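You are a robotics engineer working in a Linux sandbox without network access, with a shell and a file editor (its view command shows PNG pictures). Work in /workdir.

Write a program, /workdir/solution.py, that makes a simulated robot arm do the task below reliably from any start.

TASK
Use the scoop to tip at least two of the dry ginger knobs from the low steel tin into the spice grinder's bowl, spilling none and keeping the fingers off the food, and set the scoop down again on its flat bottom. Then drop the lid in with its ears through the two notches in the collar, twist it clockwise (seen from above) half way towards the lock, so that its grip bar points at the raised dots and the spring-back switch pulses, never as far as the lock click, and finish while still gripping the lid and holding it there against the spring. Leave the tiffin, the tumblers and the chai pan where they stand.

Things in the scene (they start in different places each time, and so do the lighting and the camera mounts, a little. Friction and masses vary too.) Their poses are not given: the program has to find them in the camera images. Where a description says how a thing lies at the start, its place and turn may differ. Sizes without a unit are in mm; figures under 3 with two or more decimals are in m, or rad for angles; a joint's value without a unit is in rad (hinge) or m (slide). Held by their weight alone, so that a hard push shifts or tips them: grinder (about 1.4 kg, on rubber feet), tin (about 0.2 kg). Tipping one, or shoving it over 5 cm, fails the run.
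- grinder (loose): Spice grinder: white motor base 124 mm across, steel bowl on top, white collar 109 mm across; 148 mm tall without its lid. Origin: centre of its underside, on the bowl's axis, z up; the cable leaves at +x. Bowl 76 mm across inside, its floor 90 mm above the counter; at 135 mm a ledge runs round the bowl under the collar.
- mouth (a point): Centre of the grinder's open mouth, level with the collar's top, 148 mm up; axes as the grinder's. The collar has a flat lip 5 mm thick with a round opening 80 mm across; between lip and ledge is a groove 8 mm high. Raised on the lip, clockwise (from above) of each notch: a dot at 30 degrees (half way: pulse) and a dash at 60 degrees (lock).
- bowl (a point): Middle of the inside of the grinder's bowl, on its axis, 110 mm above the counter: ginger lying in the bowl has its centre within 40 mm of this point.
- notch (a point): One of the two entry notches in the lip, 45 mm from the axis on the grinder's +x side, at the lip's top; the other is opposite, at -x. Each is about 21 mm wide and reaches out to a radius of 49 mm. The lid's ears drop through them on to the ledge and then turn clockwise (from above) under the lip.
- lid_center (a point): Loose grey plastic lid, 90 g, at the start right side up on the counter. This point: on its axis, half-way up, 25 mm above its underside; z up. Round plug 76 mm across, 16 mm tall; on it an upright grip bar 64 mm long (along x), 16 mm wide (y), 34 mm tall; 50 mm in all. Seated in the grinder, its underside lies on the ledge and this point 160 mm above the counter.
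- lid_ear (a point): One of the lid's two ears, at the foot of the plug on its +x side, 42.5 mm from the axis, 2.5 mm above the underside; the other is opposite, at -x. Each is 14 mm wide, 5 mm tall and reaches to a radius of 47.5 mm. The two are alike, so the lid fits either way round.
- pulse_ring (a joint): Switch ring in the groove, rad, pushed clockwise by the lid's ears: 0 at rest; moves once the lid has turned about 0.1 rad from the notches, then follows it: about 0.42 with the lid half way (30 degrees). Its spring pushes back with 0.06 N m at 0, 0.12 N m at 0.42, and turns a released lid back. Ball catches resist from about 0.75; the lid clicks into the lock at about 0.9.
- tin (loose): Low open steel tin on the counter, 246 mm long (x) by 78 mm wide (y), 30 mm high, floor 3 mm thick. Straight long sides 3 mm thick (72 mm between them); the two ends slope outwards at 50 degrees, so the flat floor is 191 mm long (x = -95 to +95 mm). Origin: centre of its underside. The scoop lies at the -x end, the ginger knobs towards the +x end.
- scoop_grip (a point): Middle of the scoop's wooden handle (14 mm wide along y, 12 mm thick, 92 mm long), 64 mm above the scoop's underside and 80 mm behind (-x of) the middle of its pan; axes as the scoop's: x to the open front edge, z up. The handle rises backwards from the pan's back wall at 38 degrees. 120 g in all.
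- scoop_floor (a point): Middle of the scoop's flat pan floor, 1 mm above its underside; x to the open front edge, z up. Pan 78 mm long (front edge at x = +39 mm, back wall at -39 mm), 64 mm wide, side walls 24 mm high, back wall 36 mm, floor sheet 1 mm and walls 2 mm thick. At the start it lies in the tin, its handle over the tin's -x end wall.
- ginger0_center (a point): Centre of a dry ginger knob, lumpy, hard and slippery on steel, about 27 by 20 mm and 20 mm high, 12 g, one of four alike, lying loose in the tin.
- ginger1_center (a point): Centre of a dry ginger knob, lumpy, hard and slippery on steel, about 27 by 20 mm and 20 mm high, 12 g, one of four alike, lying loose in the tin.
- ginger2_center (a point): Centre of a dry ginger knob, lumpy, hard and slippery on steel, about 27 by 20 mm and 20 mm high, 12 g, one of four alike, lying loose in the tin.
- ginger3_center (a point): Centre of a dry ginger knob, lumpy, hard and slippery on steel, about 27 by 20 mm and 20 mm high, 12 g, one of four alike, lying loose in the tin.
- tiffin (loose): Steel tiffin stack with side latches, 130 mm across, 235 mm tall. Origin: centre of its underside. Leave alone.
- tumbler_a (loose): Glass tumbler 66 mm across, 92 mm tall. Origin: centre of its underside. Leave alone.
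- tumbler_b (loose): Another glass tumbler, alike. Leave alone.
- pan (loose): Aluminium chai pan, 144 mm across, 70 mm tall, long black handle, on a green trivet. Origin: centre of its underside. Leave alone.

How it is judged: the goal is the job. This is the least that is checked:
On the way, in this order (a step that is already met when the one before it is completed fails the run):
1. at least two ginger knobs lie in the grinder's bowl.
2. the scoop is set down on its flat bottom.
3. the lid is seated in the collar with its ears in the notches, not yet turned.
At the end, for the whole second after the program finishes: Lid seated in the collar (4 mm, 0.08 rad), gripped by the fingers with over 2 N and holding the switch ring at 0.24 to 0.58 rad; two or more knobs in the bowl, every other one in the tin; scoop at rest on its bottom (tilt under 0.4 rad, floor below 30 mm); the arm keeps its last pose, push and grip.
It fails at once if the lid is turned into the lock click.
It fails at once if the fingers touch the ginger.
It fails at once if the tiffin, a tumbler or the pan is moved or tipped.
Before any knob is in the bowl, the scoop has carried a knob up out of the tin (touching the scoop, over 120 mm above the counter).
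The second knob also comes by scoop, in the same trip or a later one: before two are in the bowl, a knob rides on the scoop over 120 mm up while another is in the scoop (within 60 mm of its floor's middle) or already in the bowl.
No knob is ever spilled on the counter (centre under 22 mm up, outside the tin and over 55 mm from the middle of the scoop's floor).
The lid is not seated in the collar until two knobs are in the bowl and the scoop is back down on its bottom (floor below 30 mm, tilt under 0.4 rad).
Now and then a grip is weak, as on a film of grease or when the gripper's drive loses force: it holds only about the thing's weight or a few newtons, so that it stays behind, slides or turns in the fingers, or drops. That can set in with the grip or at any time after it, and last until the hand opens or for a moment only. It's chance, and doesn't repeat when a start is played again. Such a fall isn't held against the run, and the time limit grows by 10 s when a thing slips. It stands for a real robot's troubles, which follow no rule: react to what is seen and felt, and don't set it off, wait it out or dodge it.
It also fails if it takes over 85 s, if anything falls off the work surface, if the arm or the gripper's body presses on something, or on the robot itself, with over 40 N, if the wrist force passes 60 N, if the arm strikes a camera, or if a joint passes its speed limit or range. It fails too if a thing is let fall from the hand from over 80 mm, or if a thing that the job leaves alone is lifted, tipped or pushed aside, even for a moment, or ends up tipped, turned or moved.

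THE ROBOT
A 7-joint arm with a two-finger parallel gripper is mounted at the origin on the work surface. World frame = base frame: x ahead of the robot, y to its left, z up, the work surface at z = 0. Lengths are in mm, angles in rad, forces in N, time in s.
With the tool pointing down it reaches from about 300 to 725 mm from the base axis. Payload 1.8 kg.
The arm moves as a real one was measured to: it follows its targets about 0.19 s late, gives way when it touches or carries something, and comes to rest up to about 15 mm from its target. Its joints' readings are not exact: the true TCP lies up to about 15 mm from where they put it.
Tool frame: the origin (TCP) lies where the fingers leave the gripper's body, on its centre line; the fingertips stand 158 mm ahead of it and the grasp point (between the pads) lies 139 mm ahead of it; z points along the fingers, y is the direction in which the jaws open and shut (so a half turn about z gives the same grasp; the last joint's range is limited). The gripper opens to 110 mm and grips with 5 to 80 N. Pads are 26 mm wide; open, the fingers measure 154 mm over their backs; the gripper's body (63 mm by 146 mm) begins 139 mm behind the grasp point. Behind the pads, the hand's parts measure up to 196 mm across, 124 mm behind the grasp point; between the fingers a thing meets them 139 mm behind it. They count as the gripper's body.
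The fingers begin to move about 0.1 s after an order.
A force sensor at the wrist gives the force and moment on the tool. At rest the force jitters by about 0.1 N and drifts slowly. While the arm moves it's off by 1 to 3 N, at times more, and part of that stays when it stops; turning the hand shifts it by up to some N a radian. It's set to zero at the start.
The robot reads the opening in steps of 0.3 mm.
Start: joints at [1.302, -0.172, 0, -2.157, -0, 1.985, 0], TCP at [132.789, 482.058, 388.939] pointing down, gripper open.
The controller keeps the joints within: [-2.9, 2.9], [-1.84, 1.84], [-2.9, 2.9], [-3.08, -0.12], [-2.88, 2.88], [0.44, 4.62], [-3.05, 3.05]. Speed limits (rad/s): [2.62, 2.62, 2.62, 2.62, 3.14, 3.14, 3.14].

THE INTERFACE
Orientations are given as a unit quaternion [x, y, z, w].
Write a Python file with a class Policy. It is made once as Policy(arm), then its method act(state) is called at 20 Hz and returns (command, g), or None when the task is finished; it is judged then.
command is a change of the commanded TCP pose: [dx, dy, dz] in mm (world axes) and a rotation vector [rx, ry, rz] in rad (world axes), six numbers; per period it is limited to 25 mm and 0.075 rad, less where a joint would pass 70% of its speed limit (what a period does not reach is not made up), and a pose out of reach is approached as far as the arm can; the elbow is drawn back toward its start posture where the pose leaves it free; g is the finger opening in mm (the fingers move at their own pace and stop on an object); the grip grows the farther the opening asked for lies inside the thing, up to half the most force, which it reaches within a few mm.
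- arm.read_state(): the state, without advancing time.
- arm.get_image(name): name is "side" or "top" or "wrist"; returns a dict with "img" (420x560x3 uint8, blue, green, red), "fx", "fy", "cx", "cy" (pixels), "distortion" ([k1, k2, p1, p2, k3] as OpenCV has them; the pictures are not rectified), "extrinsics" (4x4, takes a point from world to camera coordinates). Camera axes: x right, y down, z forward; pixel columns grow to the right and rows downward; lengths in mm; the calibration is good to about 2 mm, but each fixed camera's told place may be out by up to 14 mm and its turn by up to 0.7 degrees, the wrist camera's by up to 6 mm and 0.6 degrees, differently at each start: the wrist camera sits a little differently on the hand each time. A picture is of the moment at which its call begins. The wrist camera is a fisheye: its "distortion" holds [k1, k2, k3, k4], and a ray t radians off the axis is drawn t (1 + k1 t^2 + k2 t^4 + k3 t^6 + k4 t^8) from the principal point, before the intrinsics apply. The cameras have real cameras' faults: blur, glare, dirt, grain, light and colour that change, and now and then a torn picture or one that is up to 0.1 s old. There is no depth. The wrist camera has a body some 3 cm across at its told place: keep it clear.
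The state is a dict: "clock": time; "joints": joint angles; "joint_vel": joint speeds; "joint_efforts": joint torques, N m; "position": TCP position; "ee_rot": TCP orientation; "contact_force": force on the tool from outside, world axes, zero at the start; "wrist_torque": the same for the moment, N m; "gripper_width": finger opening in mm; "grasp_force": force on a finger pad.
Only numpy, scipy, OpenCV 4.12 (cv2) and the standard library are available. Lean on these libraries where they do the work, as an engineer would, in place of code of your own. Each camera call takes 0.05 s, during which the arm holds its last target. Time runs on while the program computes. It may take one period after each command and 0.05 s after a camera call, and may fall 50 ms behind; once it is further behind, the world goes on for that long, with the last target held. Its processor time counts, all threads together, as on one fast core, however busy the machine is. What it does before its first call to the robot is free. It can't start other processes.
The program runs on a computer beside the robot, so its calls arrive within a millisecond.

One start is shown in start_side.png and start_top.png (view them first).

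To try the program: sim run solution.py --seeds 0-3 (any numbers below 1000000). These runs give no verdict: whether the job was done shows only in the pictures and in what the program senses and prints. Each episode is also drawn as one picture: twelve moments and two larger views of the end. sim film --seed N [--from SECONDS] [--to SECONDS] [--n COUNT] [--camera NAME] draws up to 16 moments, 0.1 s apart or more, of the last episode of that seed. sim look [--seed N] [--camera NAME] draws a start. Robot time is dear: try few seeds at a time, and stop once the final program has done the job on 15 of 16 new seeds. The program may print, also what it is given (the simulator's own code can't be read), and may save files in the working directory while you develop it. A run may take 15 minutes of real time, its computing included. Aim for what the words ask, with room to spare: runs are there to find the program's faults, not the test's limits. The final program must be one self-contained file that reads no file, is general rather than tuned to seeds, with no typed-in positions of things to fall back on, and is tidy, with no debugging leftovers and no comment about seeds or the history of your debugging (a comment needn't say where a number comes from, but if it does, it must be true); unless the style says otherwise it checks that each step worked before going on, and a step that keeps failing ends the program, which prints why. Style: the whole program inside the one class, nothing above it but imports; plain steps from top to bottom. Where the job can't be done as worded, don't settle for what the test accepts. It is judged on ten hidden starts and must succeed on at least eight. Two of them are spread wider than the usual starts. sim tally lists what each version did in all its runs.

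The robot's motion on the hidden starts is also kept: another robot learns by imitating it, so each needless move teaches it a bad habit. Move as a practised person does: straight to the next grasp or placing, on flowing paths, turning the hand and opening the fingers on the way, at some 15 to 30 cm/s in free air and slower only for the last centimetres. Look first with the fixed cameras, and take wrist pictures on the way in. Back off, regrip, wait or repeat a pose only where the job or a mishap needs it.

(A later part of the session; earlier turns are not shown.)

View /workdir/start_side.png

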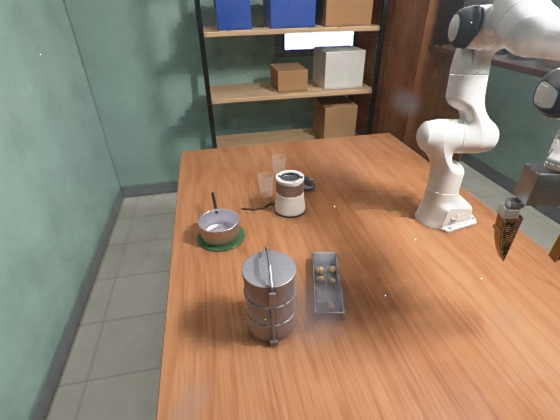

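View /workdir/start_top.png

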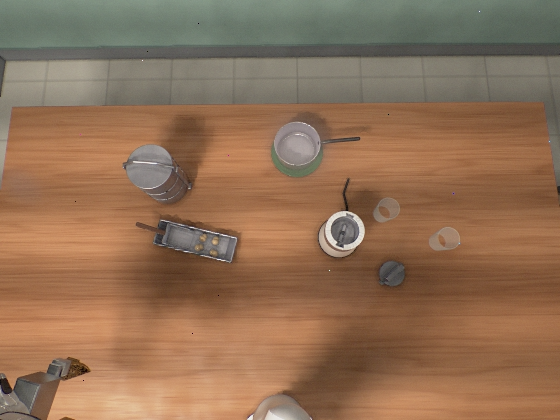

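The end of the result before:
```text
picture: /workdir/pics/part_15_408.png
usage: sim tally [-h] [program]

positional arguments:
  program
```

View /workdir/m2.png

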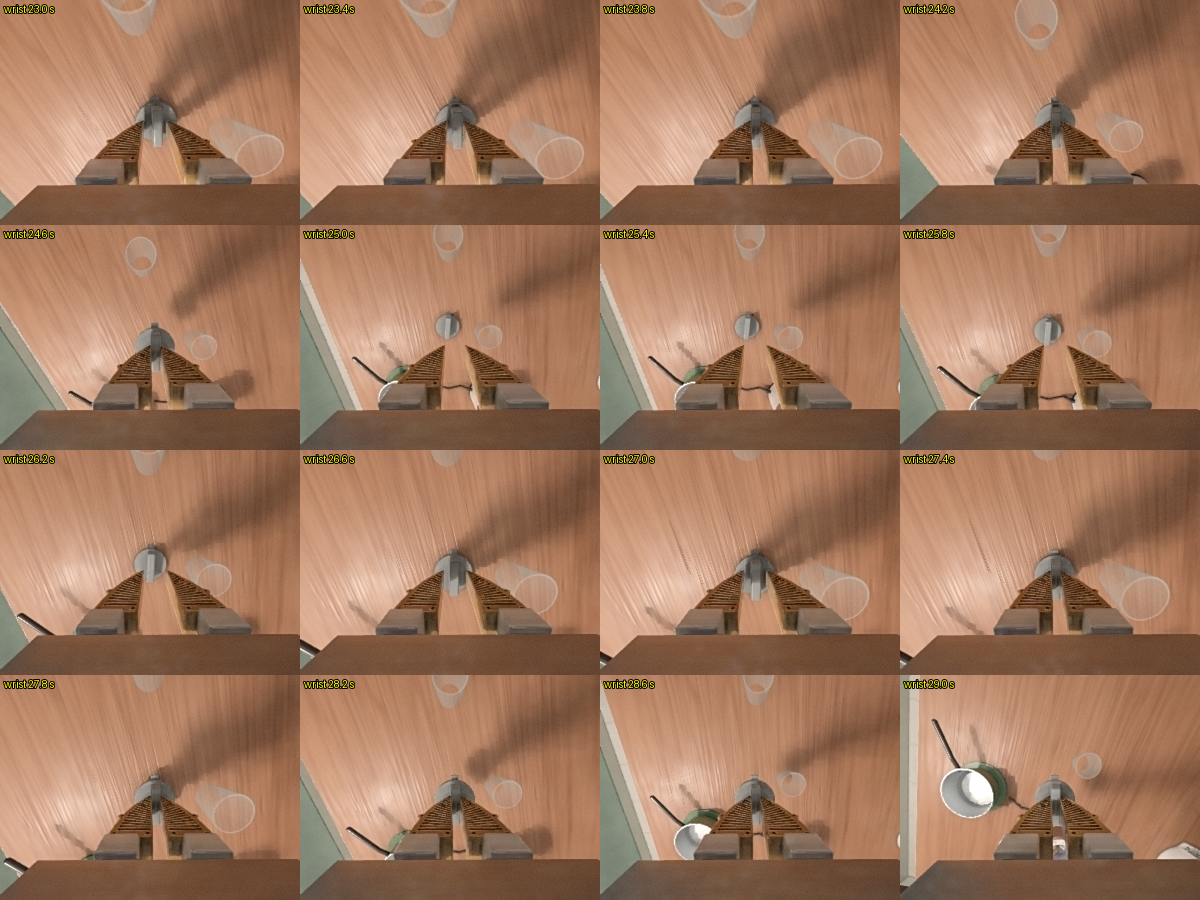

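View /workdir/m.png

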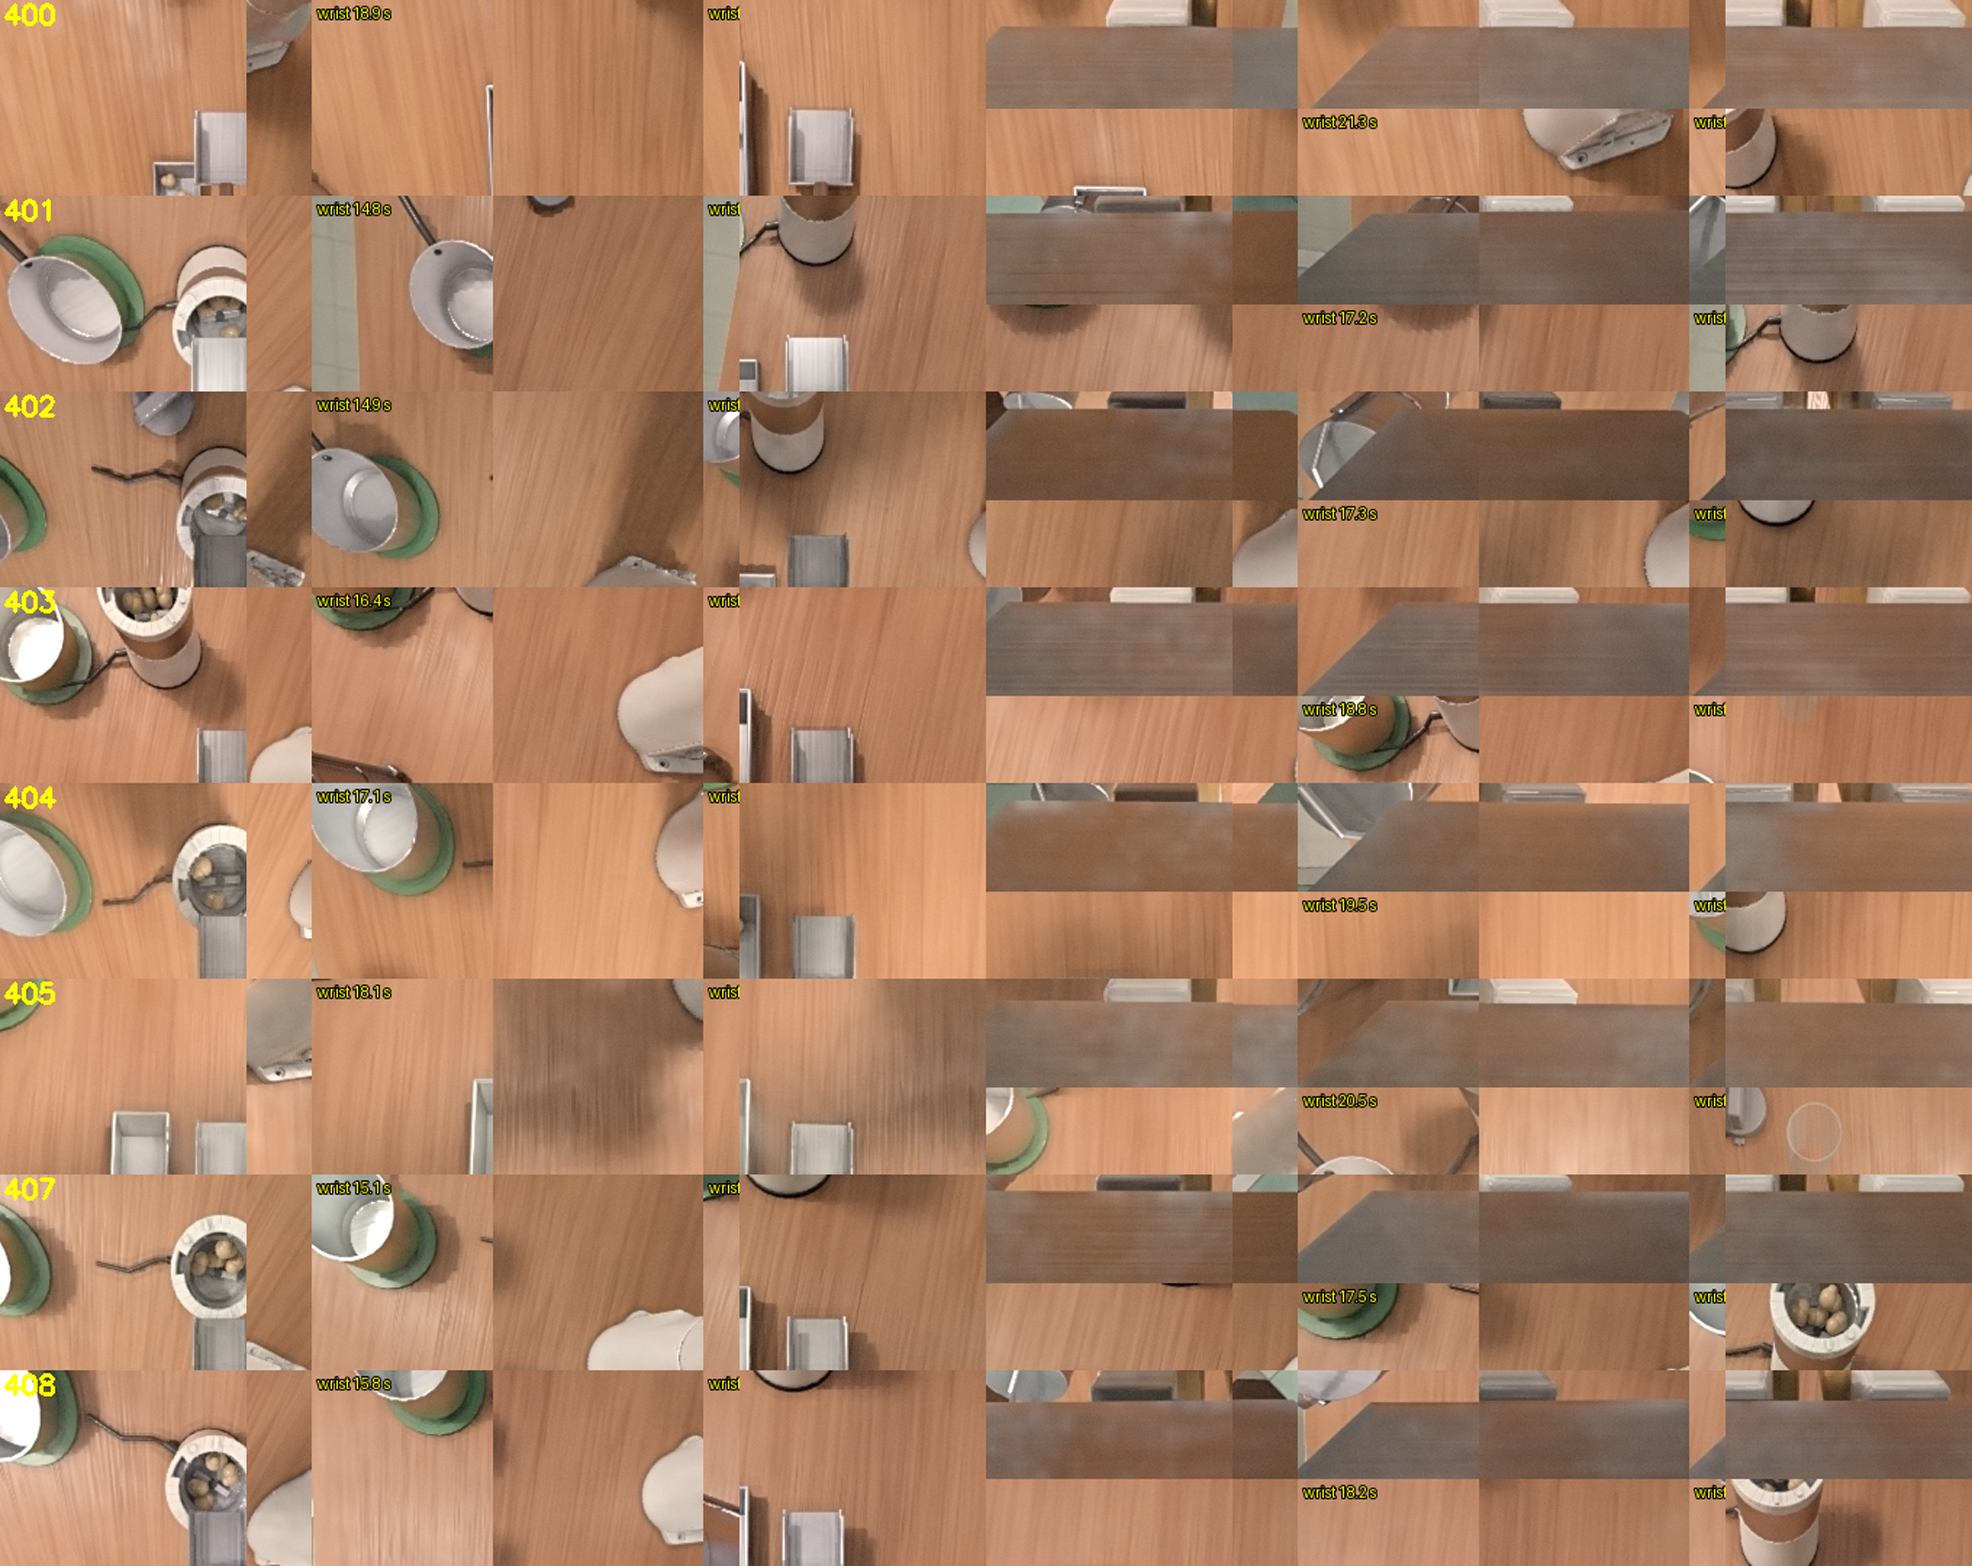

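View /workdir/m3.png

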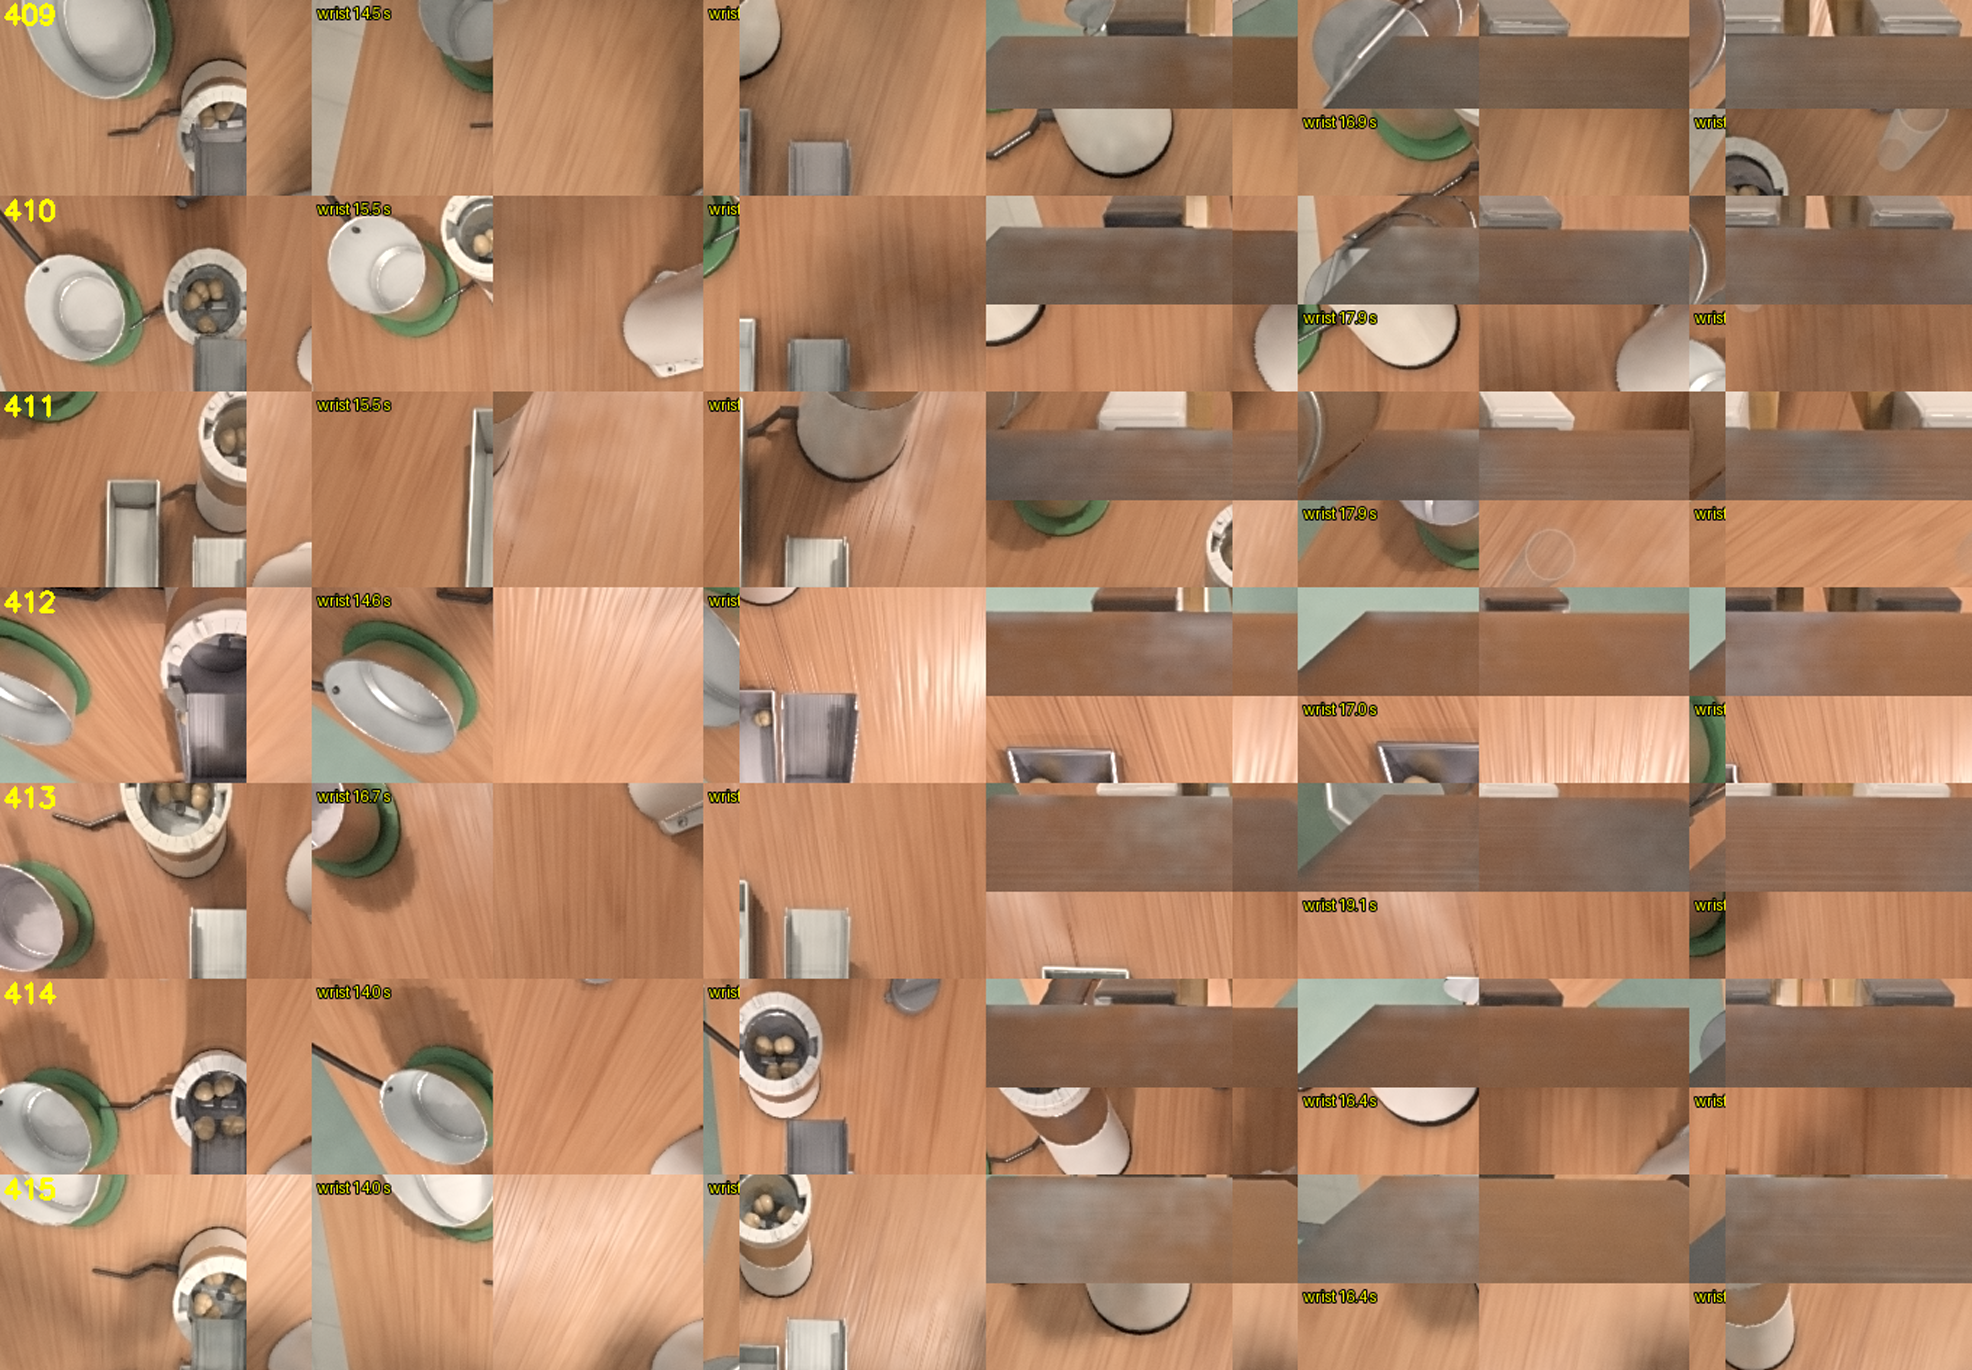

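```bash
cd /workdir; python3 - <<'E'
import cv2,glob,numpy as np
R=[]
for s in (400,401,402,403,404,405,407,408,409,410,411,412,413,414,415):
    im=cv2.imread(sorted(glob.glob(f'pics/part_*_{s}.png'),key=lambda p:int(p.split('_')[1]))[-1])
    r=np.hstack([im[k//3*300:k//3*300+180,k%3*400+95:k%3*400+295] for k in range(8)]);cv2.putText(r,str(s),(2,16),0,.6,(0,255,255),2);R.append(r)
cv2.imwrite('m.png',cv2.resize(np.vstack(R[:8]),None,fx=1.2,fy=1.2,interpolation=cv2.INTER_CUBIC));cv2.imwrite('m3.png',cv2.resize(np.vstack(R[8:]),None,fx=1.2,fy=1.2,interpolation=cv2.INTER_CUBIC))
E
cmp solution.py sol_v4.py && grep -ic "dbg\|seed\|debug" solution.py
```

View /workdir/m.png

View /workdir/m3.png

```text
0
```

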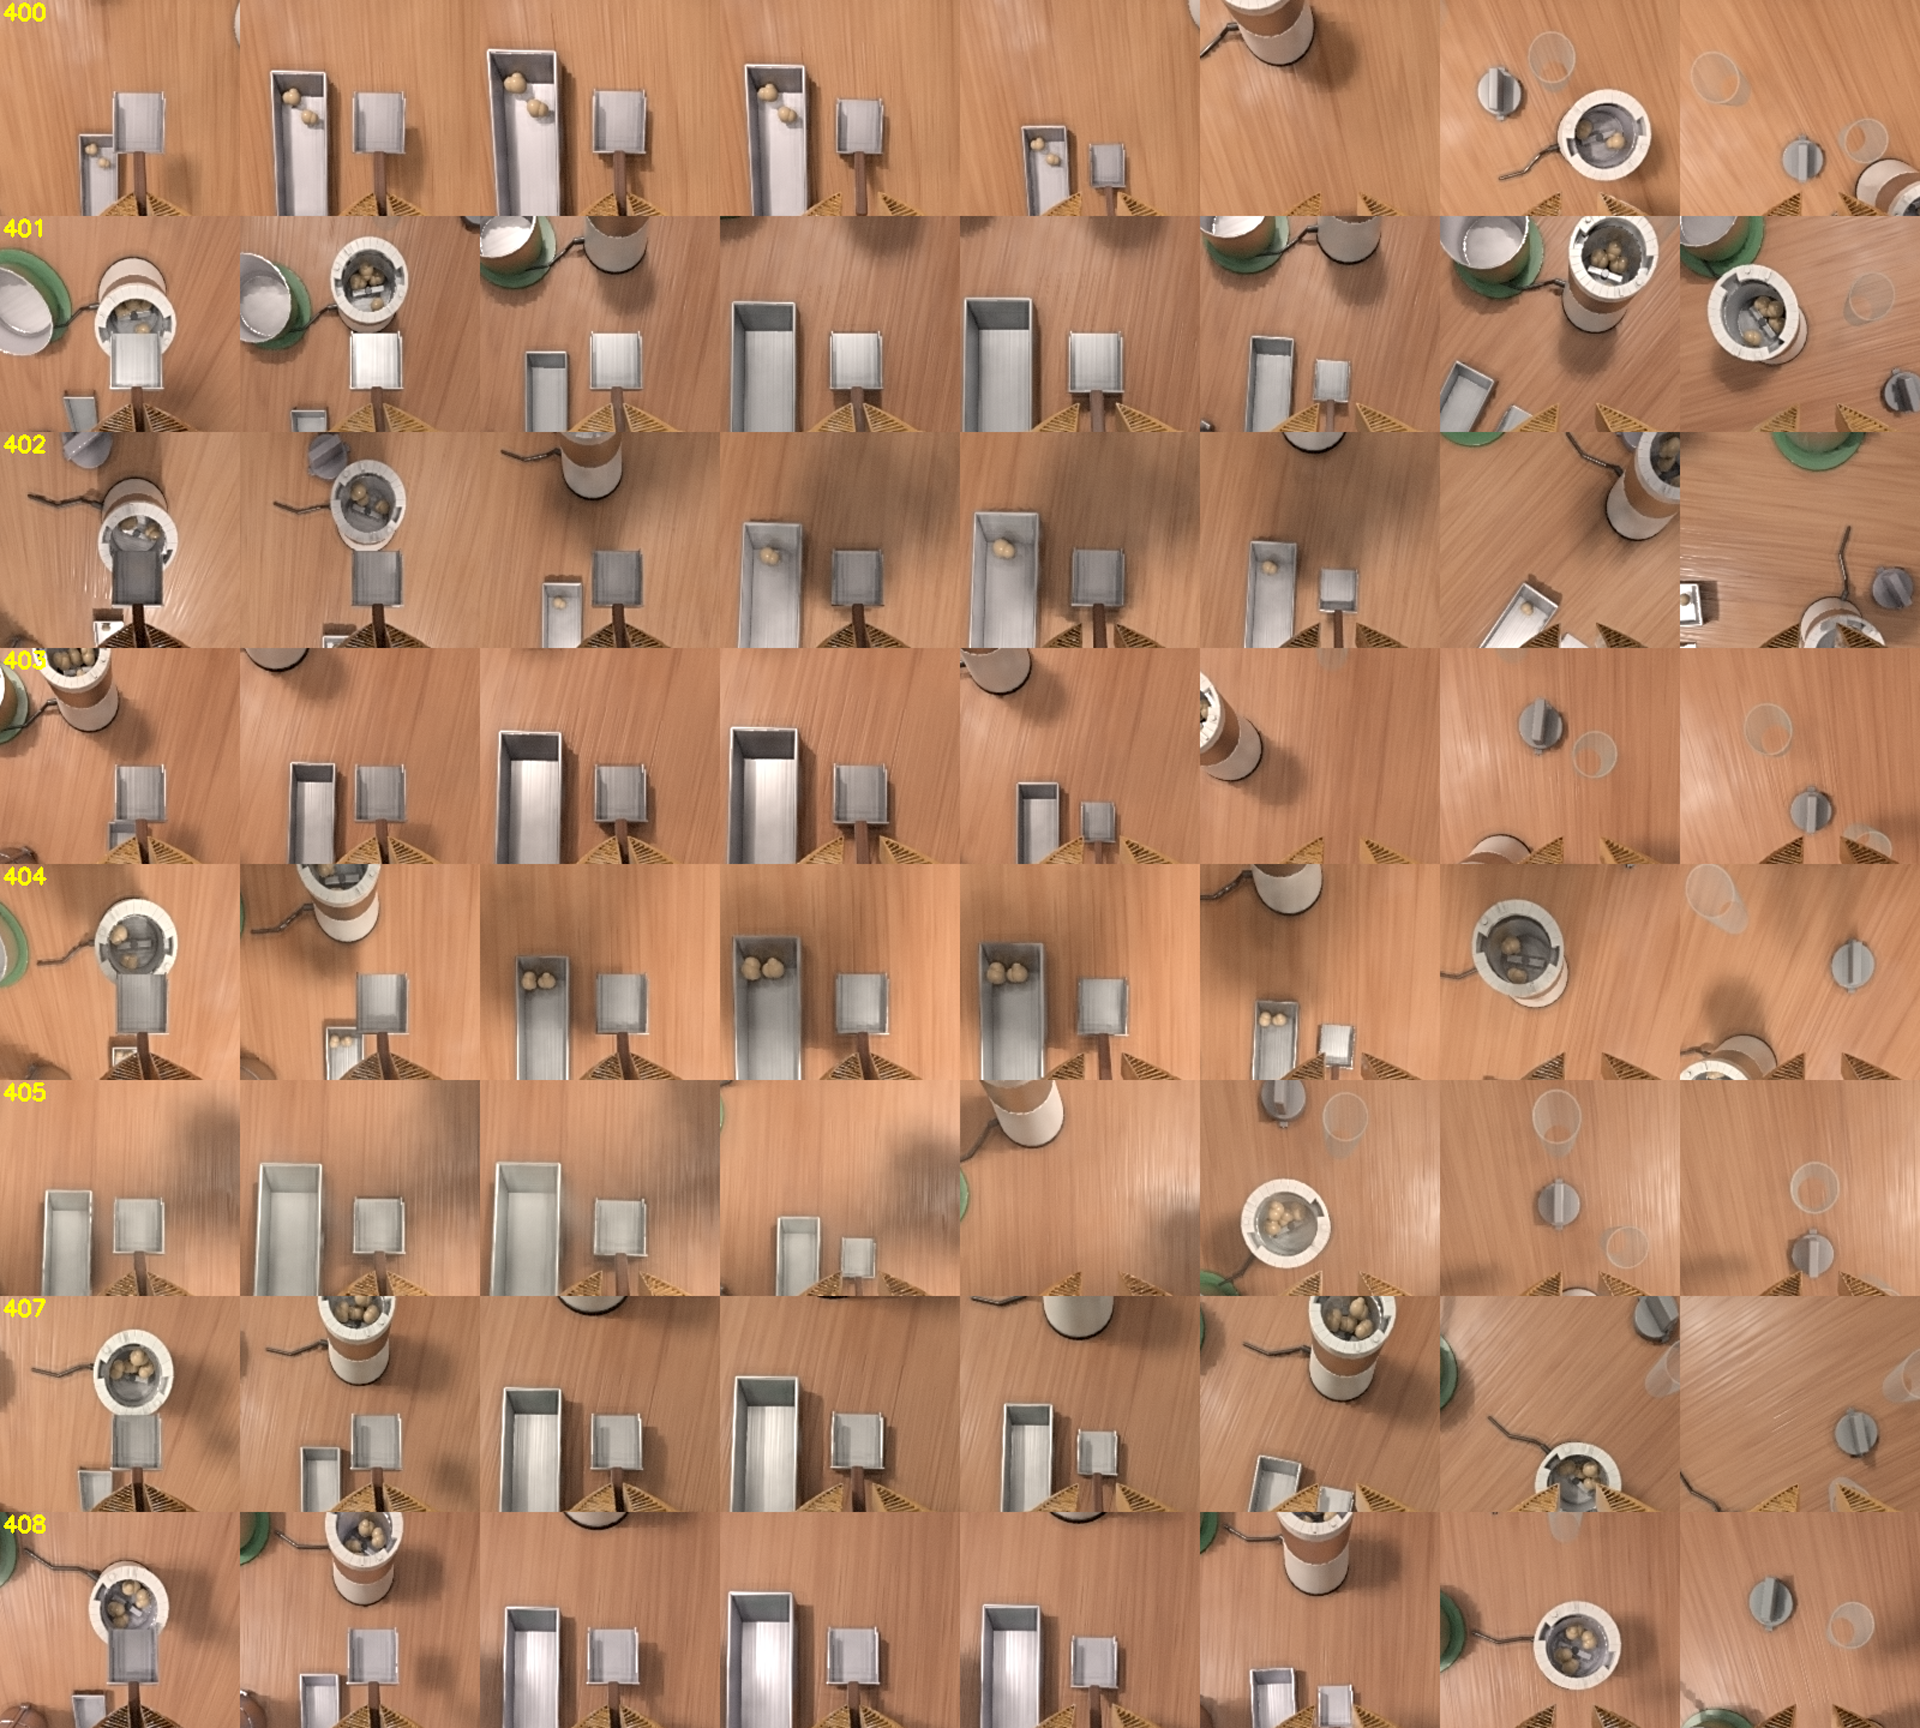

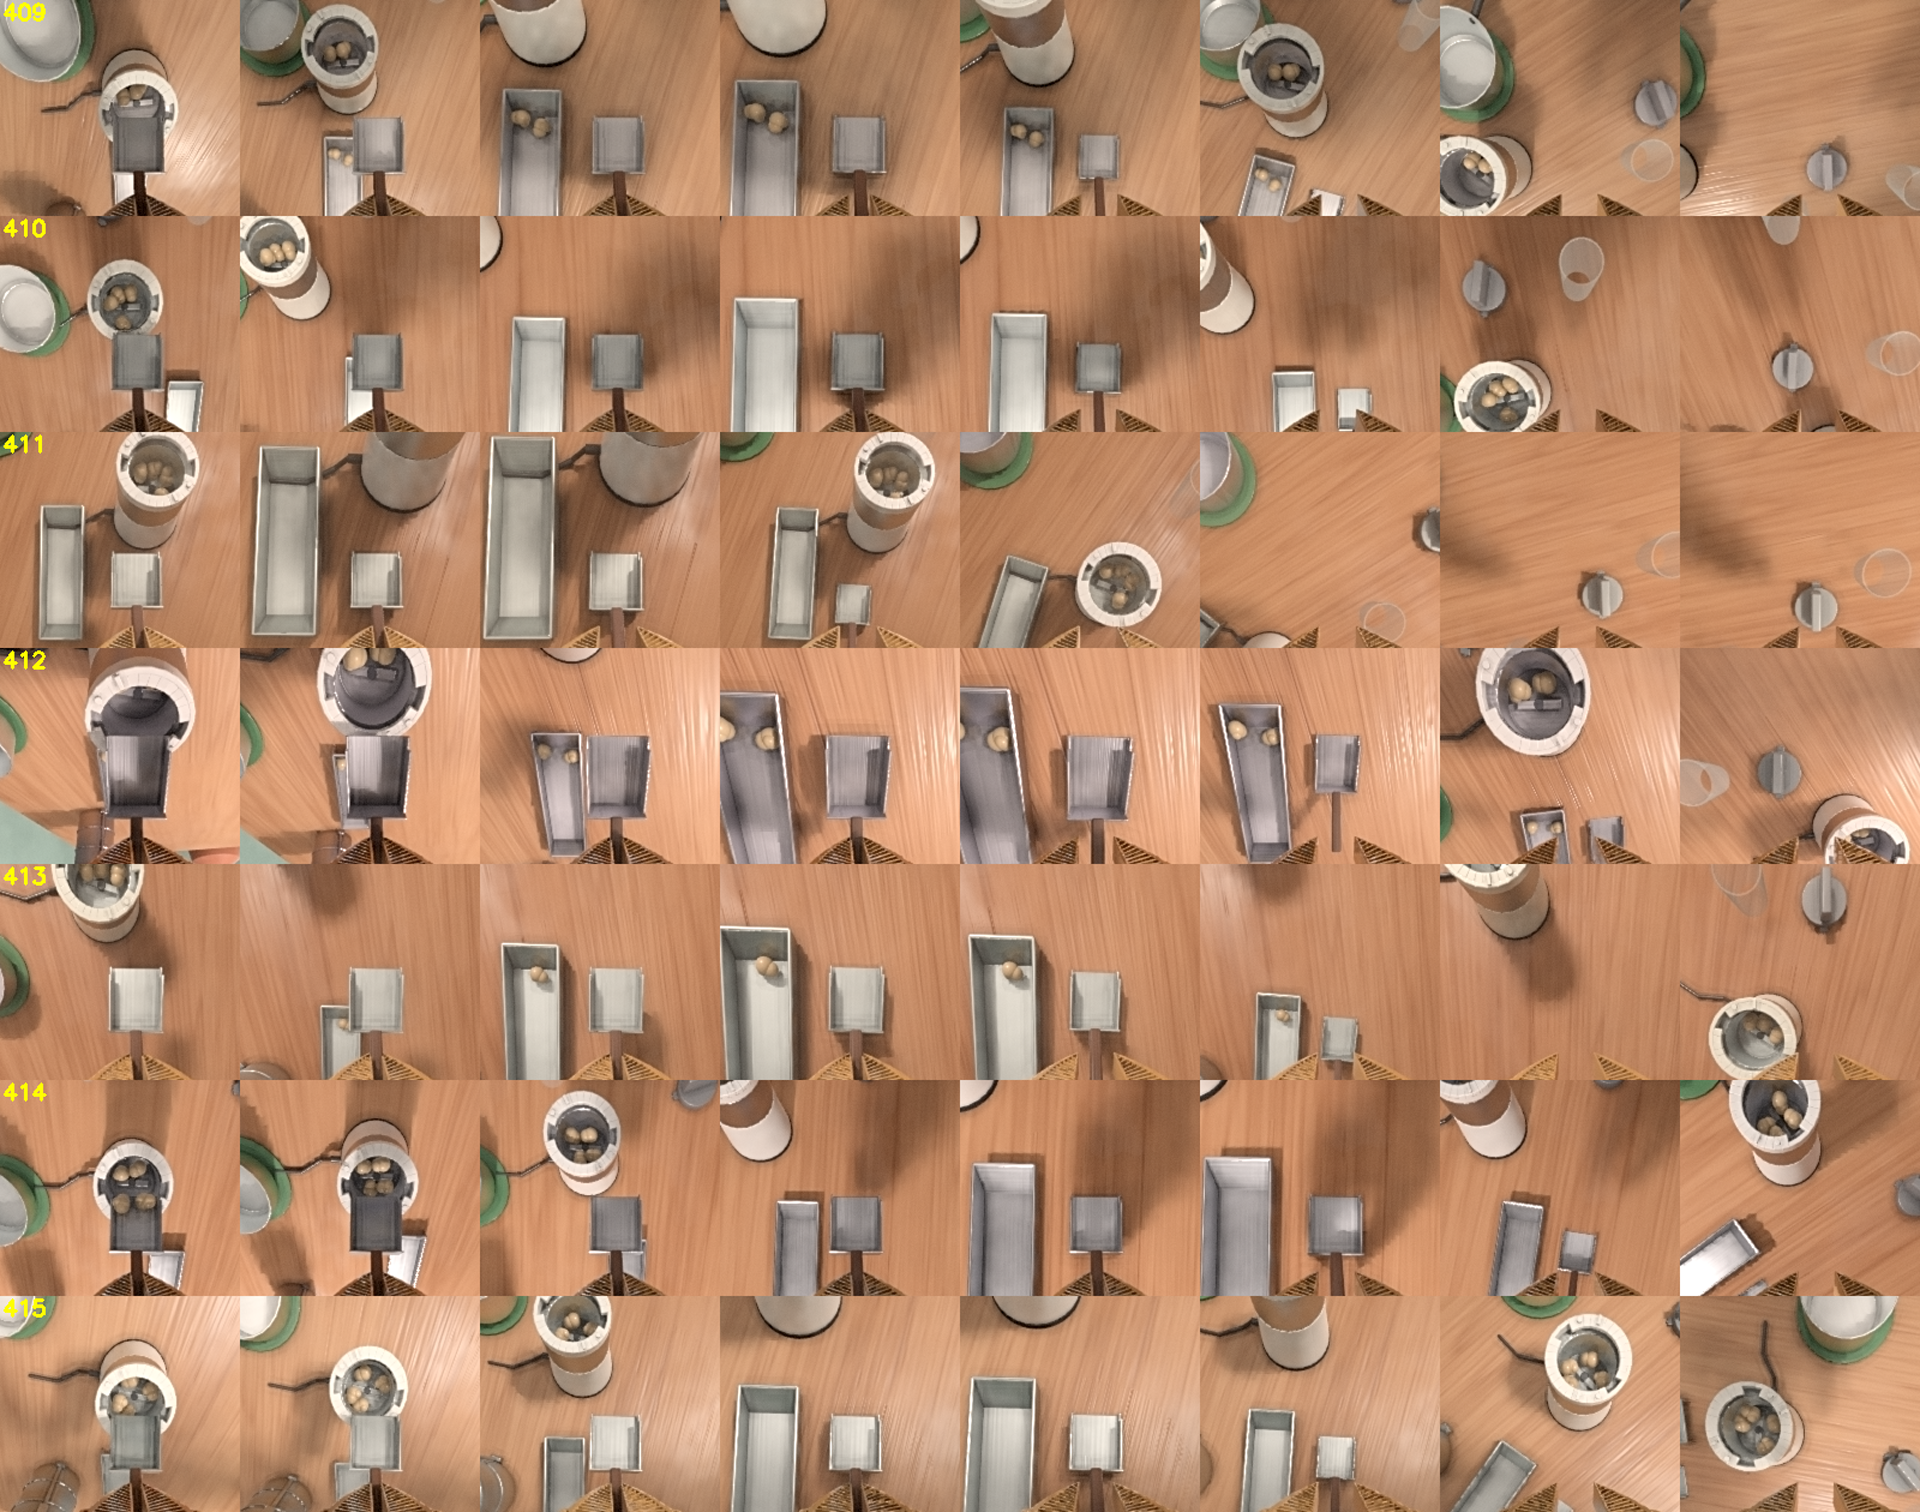

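```bash
cd /workdir; sim film --seed 402 --from 11 --to 15.4 --n 9 --camera wrist; sim film --seed 403 --from 12 --to 15.6 --n 9 --camera wrist; python3 - <<'E'
import cv2,glob,numpy as np
R=[]
for s in (402,403):
    im=cv2.imread(sorted(glob.glob(f'pics/part_*_{s}.png'),key=lambda p:int(p.split('_')[1]))[-1])
    t=[cv2.resize(im[k//3*300+10:k//3*300+160,k%3*400+150:k%3*400+270],None,fx=3,fy=3,interpolation=cv2.INTER_CUBIC) for k in range(9)];t.append(0*t[0])
    R+=[np.hstack(t[:5]),np.hstack(t[5:])]
cv2.imwrite('m.png',np.vstack(R))
E
```

View /workdir/m.png

```text
picture: /workdir/pics/part_31_402.png
picture: /workdir/pics/part_32_403.png
```

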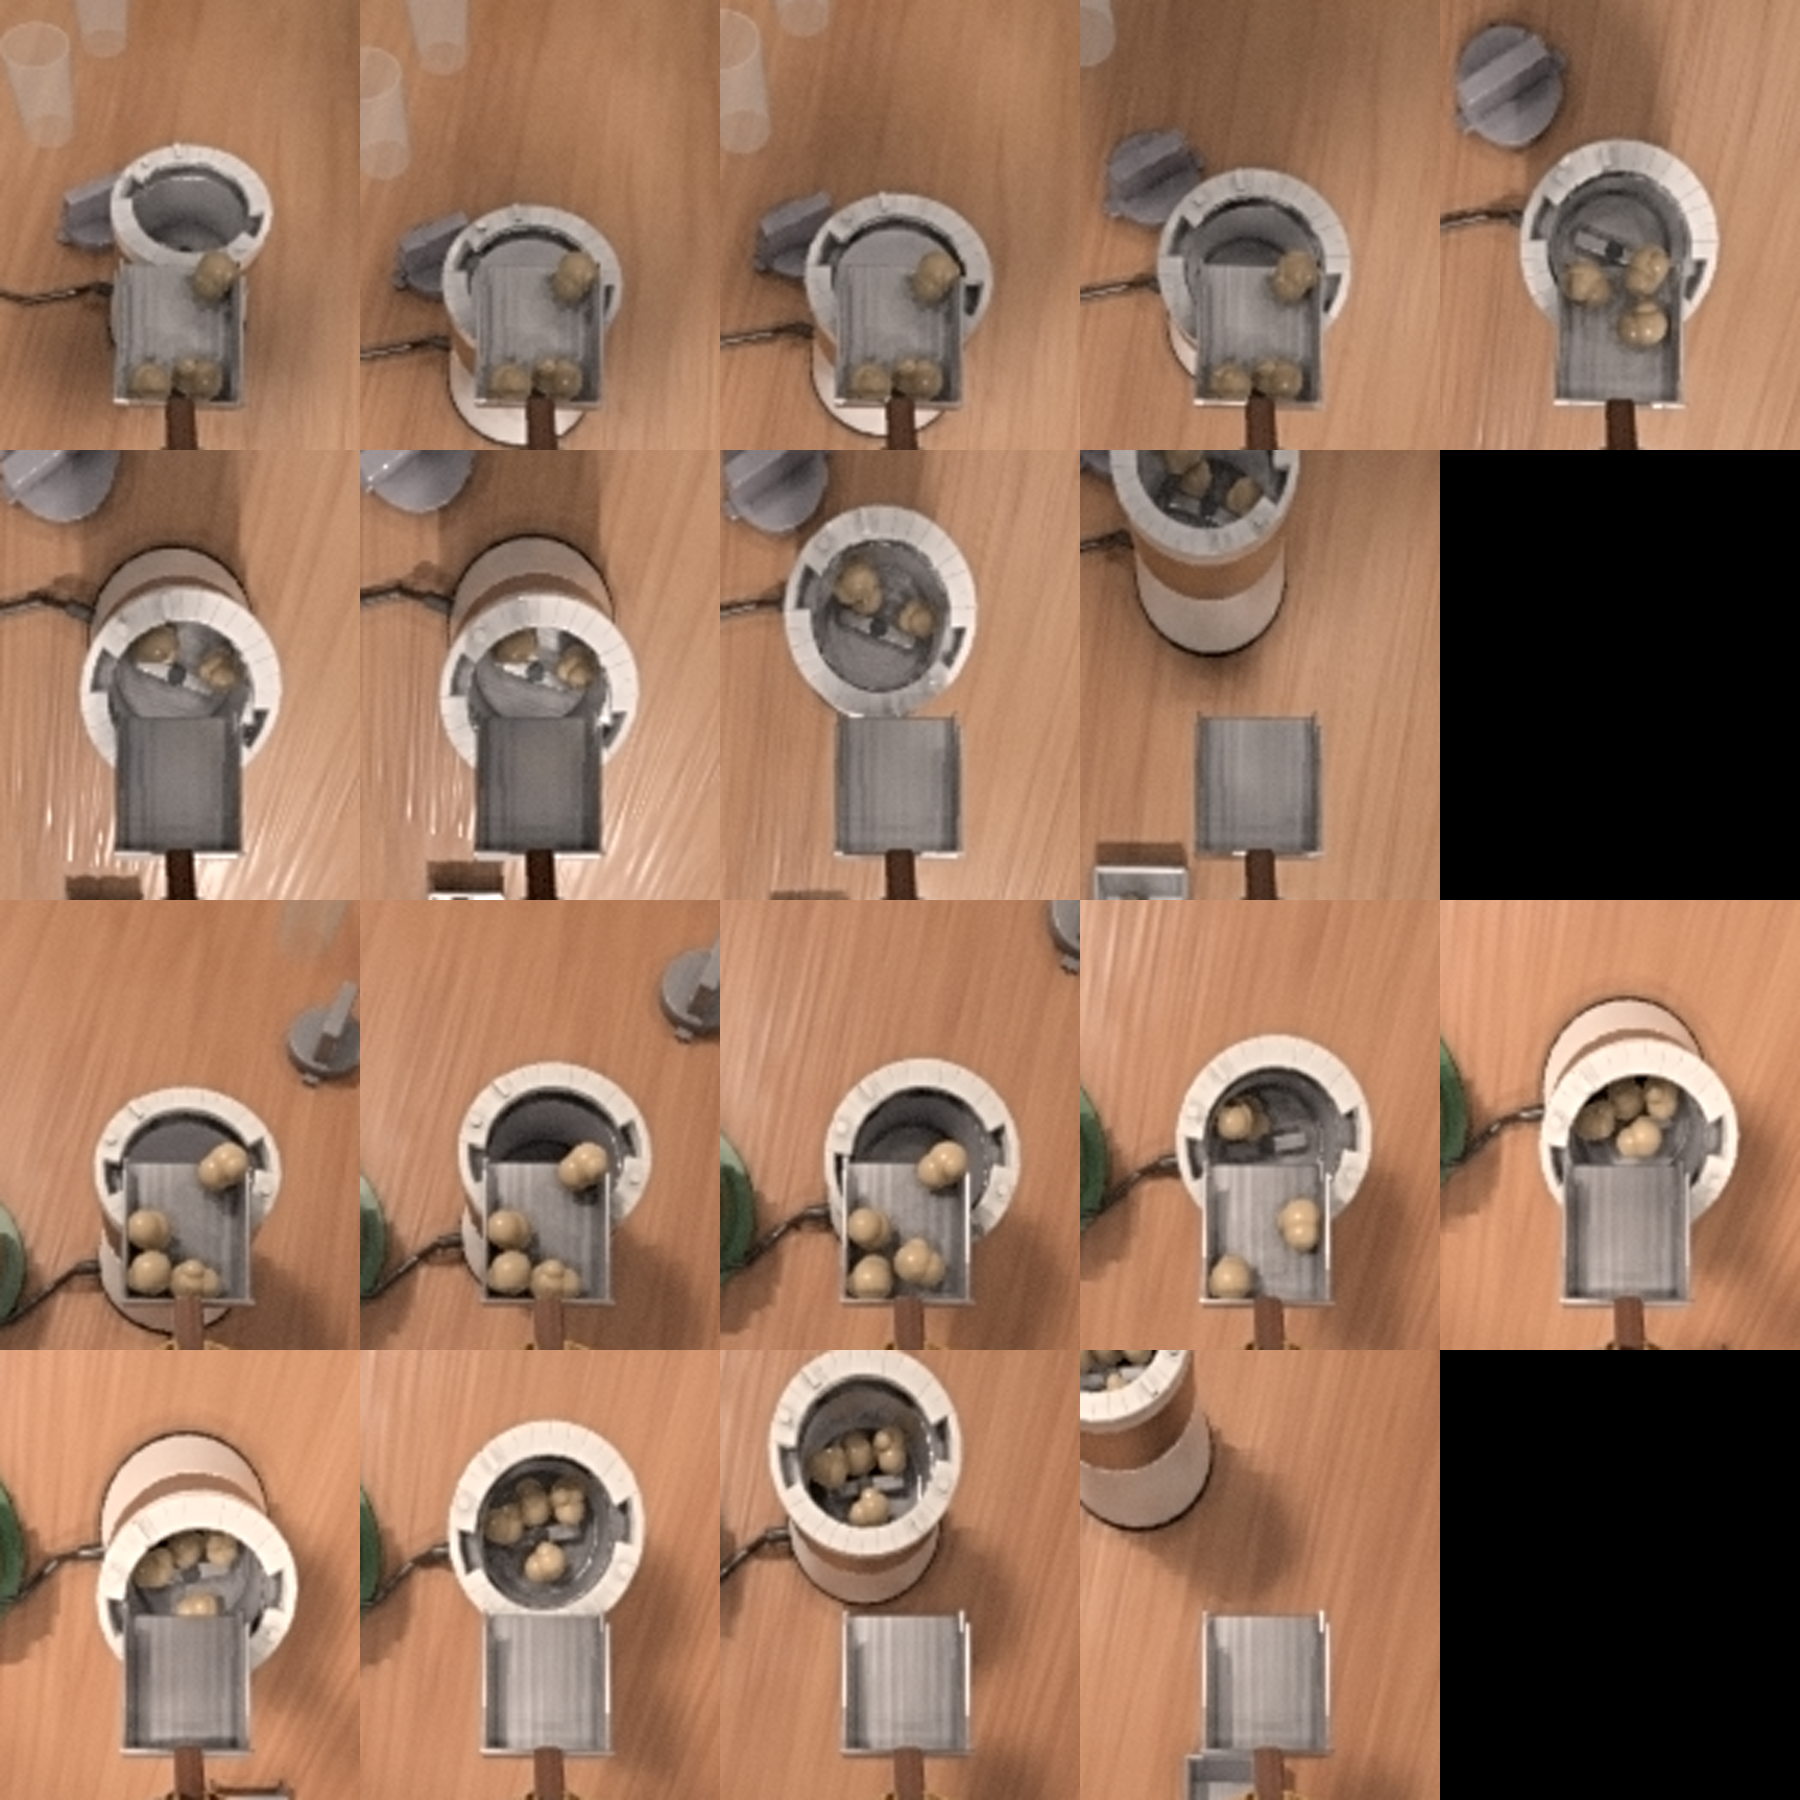

